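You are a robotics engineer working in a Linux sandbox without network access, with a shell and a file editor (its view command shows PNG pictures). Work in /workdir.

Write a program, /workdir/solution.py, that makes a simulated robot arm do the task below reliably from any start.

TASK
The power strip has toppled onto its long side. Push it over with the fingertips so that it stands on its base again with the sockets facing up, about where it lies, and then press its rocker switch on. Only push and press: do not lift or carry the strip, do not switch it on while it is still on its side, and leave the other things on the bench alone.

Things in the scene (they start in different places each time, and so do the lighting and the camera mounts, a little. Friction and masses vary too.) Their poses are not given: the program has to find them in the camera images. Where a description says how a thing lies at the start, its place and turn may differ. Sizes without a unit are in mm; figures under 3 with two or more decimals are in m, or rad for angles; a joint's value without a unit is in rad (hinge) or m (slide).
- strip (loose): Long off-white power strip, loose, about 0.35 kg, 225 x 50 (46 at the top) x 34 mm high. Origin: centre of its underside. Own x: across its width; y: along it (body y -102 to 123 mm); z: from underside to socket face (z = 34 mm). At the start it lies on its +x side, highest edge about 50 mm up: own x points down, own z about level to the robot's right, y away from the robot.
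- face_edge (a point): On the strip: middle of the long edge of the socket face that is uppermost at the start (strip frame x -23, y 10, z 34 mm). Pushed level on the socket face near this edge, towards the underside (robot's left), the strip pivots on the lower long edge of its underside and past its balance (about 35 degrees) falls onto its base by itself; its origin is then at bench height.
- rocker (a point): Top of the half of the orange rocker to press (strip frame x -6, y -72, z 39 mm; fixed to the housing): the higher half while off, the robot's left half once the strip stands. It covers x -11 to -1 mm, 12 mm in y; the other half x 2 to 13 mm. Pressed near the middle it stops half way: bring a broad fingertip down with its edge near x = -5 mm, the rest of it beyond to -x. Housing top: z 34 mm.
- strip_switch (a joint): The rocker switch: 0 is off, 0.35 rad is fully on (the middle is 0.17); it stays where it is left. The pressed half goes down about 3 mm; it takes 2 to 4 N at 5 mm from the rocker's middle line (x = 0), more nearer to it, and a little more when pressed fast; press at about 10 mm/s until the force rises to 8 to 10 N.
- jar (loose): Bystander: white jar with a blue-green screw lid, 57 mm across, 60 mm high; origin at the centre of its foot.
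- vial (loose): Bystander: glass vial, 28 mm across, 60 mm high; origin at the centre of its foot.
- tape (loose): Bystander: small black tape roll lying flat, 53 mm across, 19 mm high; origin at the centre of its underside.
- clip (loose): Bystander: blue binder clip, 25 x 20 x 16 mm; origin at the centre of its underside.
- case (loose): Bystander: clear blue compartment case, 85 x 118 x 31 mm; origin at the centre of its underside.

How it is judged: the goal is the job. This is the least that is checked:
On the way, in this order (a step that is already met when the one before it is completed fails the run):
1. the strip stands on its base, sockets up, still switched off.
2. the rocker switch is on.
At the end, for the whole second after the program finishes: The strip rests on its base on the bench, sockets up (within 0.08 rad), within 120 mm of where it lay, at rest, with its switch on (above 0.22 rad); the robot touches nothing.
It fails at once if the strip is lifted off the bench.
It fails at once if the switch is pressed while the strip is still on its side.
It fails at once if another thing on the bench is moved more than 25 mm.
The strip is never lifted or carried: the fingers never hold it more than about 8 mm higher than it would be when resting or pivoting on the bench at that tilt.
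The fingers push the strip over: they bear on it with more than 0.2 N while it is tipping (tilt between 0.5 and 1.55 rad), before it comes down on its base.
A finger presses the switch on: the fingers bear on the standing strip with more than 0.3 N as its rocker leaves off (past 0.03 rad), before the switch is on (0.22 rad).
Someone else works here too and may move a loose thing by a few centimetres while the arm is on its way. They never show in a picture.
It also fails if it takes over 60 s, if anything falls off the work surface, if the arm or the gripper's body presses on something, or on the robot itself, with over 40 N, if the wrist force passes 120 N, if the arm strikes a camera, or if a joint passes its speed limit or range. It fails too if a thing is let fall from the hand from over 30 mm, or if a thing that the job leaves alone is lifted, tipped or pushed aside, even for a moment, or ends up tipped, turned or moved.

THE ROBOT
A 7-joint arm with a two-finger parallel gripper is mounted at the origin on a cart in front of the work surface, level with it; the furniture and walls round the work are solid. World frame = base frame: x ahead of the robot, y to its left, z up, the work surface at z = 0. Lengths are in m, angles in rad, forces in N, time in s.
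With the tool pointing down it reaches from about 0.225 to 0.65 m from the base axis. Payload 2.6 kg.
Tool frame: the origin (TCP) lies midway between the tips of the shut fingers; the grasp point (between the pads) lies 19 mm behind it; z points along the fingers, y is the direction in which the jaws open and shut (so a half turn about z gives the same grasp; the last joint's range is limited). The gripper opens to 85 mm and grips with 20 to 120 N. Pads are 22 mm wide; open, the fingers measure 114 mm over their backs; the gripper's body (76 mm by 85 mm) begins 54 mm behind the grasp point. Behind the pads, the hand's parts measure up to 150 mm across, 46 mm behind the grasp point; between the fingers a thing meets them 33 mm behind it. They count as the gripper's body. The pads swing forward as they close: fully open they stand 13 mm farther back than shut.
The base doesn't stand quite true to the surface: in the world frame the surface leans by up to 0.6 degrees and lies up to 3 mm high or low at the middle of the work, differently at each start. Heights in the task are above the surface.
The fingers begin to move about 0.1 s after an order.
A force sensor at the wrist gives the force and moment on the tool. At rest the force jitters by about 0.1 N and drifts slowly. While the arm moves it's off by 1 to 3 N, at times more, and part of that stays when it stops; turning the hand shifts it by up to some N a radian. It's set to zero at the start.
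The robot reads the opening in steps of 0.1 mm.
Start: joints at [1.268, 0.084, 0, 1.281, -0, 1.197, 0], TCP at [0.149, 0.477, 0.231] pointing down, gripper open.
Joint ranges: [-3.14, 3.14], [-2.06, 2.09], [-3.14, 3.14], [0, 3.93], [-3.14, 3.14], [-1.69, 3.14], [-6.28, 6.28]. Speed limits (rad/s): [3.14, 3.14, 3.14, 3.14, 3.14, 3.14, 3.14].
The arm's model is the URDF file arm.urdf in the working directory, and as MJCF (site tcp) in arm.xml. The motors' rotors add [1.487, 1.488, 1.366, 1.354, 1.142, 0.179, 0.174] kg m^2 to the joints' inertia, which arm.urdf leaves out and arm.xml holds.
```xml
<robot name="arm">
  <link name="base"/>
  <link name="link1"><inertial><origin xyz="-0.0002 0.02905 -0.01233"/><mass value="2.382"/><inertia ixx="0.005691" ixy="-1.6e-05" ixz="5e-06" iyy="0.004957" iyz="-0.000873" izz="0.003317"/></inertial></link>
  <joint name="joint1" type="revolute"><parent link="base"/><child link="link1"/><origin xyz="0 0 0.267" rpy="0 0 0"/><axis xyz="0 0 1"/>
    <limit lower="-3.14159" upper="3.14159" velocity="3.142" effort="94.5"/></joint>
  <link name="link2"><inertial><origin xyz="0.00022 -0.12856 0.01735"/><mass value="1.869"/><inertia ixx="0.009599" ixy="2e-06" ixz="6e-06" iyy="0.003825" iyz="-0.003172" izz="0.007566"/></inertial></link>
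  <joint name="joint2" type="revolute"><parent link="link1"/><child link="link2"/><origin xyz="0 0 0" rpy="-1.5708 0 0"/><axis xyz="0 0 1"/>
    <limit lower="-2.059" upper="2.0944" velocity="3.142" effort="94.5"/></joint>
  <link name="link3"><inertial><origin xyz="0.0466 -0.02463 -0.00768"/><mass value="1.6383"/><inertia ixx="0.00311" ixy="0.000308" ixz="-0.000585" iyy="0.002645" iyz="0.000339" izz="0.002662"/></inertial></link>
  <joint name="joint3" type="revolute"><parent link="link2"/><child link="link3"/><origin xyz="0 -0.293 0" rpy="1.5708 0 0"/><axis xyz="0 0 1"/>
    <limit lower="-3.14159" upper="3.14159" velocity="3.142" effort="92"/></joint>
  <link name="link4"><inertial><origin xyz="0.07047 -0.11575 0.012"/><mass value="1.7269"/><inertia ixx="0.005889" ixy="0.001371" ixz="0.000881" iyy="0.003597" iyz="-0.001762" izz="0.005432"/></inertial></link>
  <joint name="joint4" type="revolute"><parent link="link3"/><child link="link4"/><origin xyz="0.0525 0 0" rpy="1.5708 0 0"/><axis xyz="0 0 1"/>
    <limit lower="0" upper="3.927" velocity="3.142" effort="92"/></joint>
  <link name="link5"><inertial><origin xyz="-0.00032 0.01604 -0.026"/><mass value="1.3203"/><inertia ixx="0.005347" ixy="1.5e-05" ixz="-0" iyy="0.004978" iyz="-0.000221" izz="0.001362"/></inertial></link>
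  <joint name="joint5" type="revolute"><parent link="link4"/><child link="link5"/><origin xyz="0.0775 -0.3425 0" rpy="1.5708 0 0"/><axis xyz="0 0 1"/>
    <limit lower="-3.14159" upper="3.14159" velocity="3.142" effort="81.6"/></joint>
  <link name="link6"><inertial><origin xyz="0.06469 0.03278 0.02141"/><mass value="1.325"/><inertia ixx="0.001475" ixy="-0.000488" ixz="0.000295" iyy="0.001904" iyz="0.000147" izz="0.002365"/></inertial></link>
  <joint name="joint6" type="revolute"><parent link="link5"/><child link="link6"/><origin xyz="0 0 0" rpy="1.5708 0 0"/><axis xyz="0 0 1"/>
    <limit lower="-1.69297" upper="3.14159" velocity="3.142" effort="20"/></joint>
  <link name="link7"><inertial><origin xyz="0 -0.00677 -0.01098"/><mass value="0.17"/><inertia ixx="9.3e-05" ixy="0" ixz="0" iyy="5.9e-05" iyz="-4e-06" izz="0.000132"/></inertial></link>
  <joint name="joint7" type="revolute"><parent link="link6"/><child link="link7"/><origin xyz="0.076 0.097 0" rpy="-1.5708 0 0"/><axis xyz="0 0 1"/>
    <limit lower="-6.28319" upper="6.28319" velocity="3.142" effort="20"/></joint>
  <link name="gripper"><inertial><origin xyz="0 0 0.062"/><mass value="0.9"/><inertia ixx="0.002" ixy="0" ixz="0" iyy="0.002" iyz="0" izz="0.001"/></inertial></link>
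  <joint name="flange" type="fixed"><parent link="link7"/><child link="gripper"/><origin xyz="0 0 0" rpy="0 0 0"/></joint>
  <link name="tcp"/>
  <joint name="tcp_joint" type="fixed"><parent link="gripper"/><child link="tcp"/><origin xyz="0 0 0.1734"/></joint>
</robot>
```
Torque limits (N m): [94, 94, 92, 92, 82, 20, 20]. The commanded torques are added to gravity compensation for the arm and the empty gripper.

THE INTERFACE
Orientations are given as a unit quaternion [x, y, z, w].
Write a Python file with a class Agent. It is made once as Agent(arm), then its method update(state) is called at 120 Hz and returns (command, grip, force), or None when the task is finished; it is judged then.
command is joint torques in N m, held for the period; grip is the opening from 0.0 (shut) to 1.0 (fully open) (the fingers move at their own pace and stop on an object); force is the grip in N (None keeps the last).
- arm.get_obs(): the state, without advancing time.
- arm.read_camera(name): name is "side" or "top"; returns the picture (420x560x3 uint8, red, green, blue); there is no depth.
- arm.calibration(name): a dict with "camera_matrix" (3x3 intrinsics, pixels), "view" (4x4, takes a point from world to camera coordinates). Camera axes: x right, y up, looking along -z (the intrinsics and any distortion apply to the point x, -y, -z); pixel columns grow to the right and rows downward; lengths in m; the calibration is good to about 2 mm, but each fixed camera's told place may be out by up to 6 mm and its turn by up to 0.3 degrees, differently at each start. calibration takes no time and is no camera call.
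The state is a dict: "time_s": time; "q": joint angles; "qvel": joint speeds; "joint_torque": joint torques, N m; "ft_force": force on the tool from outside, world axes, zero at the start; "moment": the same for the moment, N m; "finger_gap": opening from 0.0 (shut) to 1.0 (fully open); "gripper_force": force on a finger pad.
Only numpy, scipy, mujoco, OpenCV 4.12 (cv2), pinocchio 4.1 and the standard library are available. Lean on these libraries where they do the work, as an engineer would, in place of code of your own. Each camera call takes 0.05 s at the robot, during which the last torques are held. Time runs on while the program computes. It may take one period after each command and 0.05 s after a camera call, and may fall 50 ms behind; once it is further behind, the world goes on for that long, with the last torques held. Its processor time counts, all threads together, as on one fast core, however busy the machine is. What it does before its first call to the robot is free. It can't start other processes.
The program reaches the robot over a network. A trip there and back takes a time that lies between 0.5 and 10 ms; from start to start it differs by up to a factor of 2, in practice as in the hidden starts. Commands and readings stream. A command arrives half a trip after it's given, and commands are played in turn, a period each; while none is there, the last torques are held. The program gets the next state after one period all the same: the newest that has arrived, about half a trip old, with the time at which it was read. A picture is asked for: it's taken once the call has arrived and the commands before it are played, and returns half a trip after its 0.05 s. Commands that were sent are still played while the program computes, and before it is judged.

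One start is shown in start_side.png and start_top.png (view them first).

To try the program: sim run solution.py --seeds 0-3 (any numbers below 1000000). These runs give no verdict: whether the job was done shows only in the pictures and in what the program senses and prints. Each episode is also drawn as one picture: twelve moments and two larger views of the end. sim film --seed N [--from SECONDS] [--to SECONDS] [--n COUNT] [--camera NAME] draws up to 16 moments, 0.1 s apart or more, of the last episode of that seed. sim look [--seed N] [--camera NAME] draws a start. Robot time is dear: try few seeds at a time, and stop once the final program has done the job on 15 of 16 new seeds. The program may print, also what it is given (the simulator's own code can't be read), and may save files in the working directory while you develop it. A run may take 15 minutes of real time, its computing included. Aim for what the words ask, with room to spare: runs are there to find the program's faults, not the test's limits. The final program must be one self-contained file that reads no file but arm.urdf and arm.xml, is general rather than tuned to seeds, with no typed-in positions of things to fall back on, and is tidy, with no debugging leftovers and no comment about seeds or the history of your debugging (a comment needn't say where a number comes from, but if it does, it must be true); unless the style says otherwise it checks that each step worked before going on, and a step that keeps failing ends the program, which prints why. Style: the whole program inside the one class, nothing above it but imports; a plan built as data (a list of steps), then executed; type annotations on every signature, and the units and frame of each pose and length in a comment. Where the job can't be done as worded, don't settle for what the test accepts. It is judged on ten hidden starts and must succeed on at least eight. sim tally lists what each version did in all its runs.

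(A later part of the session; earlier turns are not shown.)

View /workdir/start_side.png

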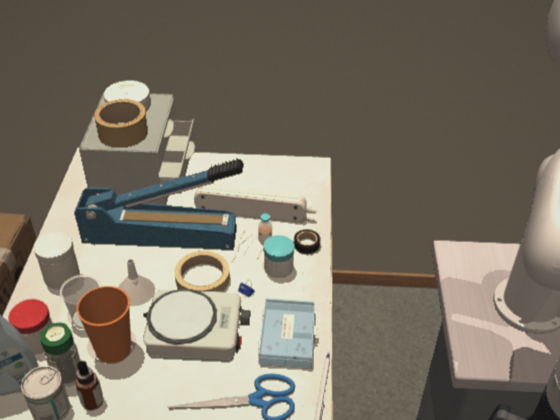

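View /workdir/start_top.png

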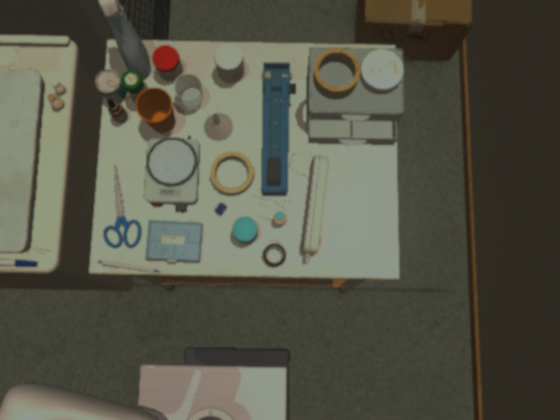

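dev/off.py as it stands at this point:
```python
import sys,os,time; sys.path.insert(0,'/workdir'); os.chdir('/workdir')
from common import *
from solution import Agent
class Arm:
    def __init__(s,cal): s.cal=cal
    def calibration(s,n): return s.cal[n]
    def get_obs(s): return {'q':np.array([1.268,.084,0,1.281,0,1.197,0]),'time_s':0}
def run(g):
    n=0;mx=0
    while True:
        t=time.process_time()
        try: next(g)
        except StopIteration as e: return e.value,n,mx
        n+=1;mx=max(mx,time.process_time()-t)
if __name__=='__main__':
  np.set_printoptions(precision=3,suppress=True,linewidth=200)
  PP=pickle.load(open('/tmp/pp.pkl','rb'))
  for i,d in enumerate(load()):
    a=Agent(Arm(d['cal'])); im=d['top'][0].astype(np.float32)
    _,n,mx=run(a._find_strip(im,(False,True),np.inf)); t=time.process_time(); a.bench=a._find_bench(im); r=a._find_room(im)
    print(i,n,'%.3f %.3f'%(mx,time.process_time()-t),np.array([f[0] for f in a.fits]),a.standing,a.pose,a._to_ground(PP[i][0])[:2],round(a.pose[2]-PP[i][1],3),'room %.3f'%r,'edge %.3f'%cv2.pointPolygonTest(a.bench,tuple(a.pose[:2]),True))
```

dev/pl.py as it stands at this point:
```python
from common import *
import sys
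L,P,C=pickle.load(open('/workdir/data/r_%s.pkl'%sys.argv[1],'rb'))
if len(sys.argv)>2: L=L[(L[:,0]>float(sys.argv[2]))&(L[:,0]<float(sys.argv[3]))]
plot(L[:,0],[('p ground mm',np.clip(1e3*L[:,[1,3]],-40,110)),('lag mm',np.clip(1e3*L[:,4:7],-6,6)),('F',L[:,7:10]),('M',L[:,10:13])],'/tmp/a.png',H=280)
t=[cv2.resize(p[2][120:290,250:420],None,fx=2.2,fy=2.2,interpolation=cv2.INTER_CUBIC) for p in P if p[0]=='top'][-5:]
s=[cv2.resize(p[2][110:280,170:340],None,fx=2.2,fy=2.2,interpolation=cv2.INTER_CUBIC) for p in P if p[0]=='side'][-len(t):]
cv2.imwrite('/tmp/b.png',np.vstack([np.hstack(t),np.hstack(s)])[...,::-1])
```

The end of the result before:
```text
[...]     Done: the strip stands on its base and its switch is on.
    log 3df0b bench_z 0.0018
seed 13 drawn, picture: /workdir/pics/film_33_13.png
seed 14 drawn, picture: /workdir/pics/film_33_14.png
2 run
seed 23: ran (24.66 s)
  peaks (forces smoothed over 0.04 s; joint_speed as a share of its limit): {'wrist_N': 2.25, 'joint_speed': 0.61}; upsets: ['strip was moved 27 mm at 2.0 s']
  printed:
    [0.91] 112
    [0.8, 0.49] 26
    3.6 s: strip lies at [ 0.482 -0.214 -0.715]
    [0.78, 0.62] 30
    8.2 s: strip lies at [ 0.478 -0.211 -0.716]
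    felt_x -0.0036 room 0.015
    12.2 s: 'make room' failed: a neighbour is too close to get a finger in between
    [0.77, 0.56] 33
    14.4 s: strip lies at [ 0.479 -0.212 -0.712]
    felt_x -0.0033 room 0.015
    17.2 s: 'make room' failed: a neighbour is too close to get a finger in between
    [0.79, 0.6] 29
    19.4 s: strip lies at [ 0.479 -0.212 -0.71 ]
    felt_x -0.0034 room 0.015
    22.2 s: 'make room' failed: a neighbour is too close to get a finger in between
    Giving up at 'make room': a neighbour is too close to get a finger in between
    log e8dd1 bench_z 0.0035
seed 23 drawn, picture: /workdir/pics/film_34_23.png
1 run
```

```bash
cd /workdir/dev; sed -i "s/^s=\[cv2/s=[np.zeros_like(t[0])]*5+[cv2/; s/np.vstack(\[np.hstack(t),np.hstack(s)\])/np.hstack(t+s[-2:])/; s/\]\[-5:\]/][-3:]/; s/\]\[-len(t):\]/]/" pl.py; python pl.py e8dd1; cp /tmp/b.png /tmp/c.png; python pl.py 2e4f0 8 30; python -c "
import cv2,numpy as np
cv2.imwrite('/tmp/b.png',np.vstack([cv2.imread('/tmp/b.png'),cv2.imread('/tmp/c.png')]))"
```

View /tmp/a.png

View /tmp/b.png

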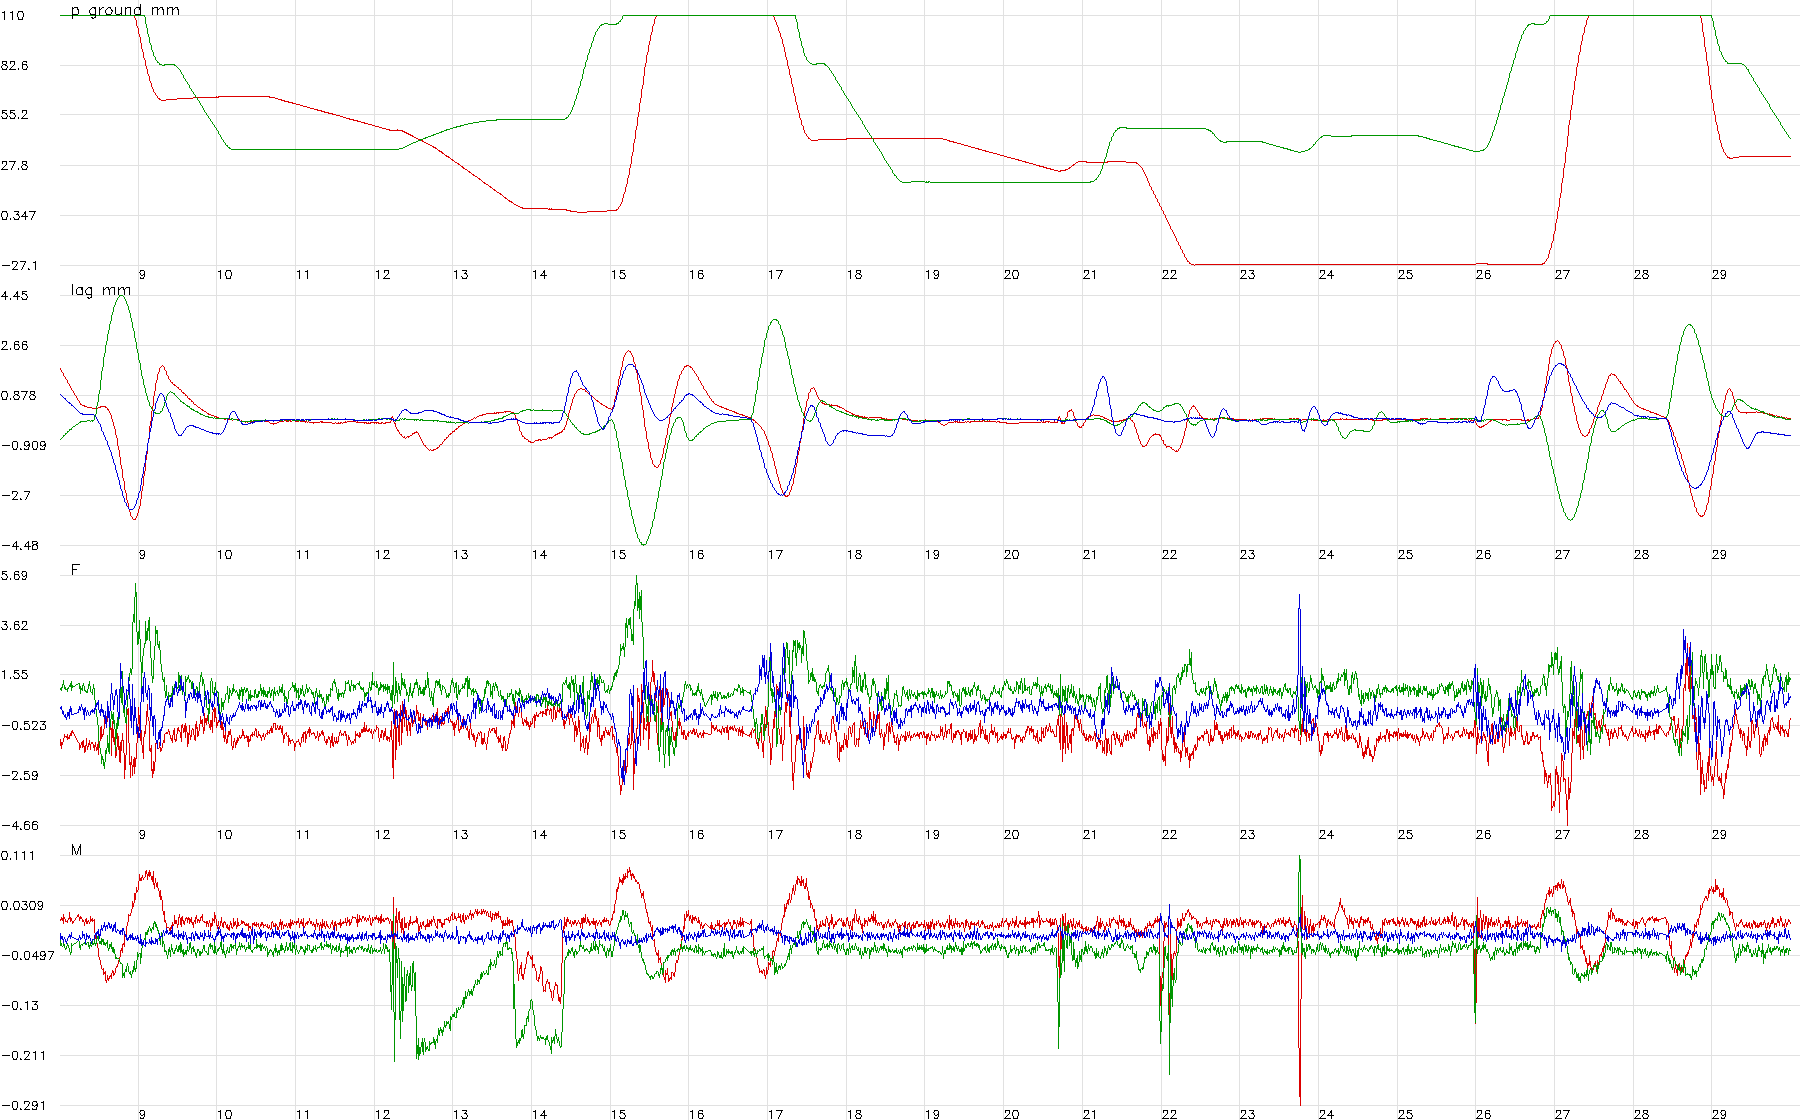

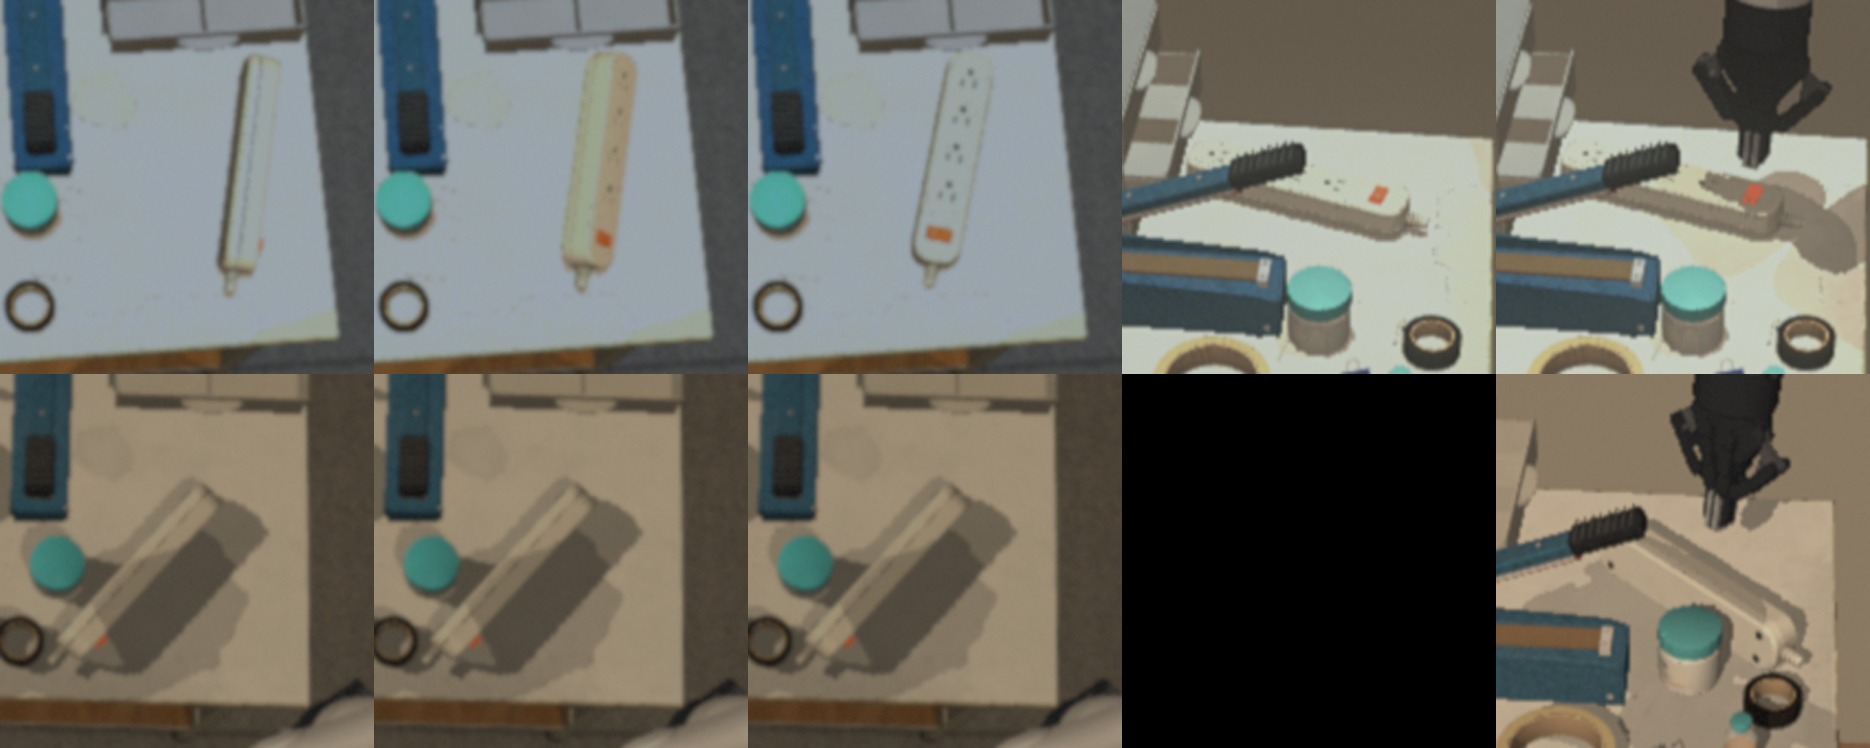

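```bash
cd /workdir/dev; cat > t5.py <<'E'
from off import *
L,P,C=pickle.load(open('/workdir/data/r_e8dd1.pkl','rb'))
a=Agent(Arm(C)); im=[p[2] for p in P if p[0]=='top'][-1].astype(np.float32); run(a._find_strip(im,(False,),9))
r=(im+1)/a._bench_colour(im); red,green,blue=np.moveaxis(r,2,0); grey=r.mean(2)
o=np.clip(r*170,0,255).astype(np.uint8); o[np.maximum(green,blue)>1.25*red]=(0,0,255); o[(grey < 0.7 * cv2.morphologyEx(grey, cv2.MORPH_CLOSE, np.ones((7, 7)))) & (grey < 0.56)]=(255,0,0)
X,Y=np.meshgrid(np.arange(-.1,.06,.0004),np.arange(.168,-.168,-.0004))
v=cv2.remap(o,a._project('top',a._to_world(np.stack([X,Y,0*X+.06],-1))).astype(np.float32),None,cv2.INTER_NEAREST)[:840]
for k in range(16): cv2.line(v,(k*25,0),(k*25,840 if k in(10,) else 20),(0,255,0))
d=load()[5]
cv2.imwrite('/tmp/b.png',np.hstack([cv2.resize(d['side'][0][110:230,130:230],None,fx=7,fy=7,interpolation=cv2.INTER_CUBIC),cv2.resize(d['top'][0][70:190,290:400],None,fx=7,fy=7,interpolation=cv2.INTER_CUBIC),v])[...,::-1])
E
python t5.py
```

View /tmp/b.png

```text
[0.78] 99
```

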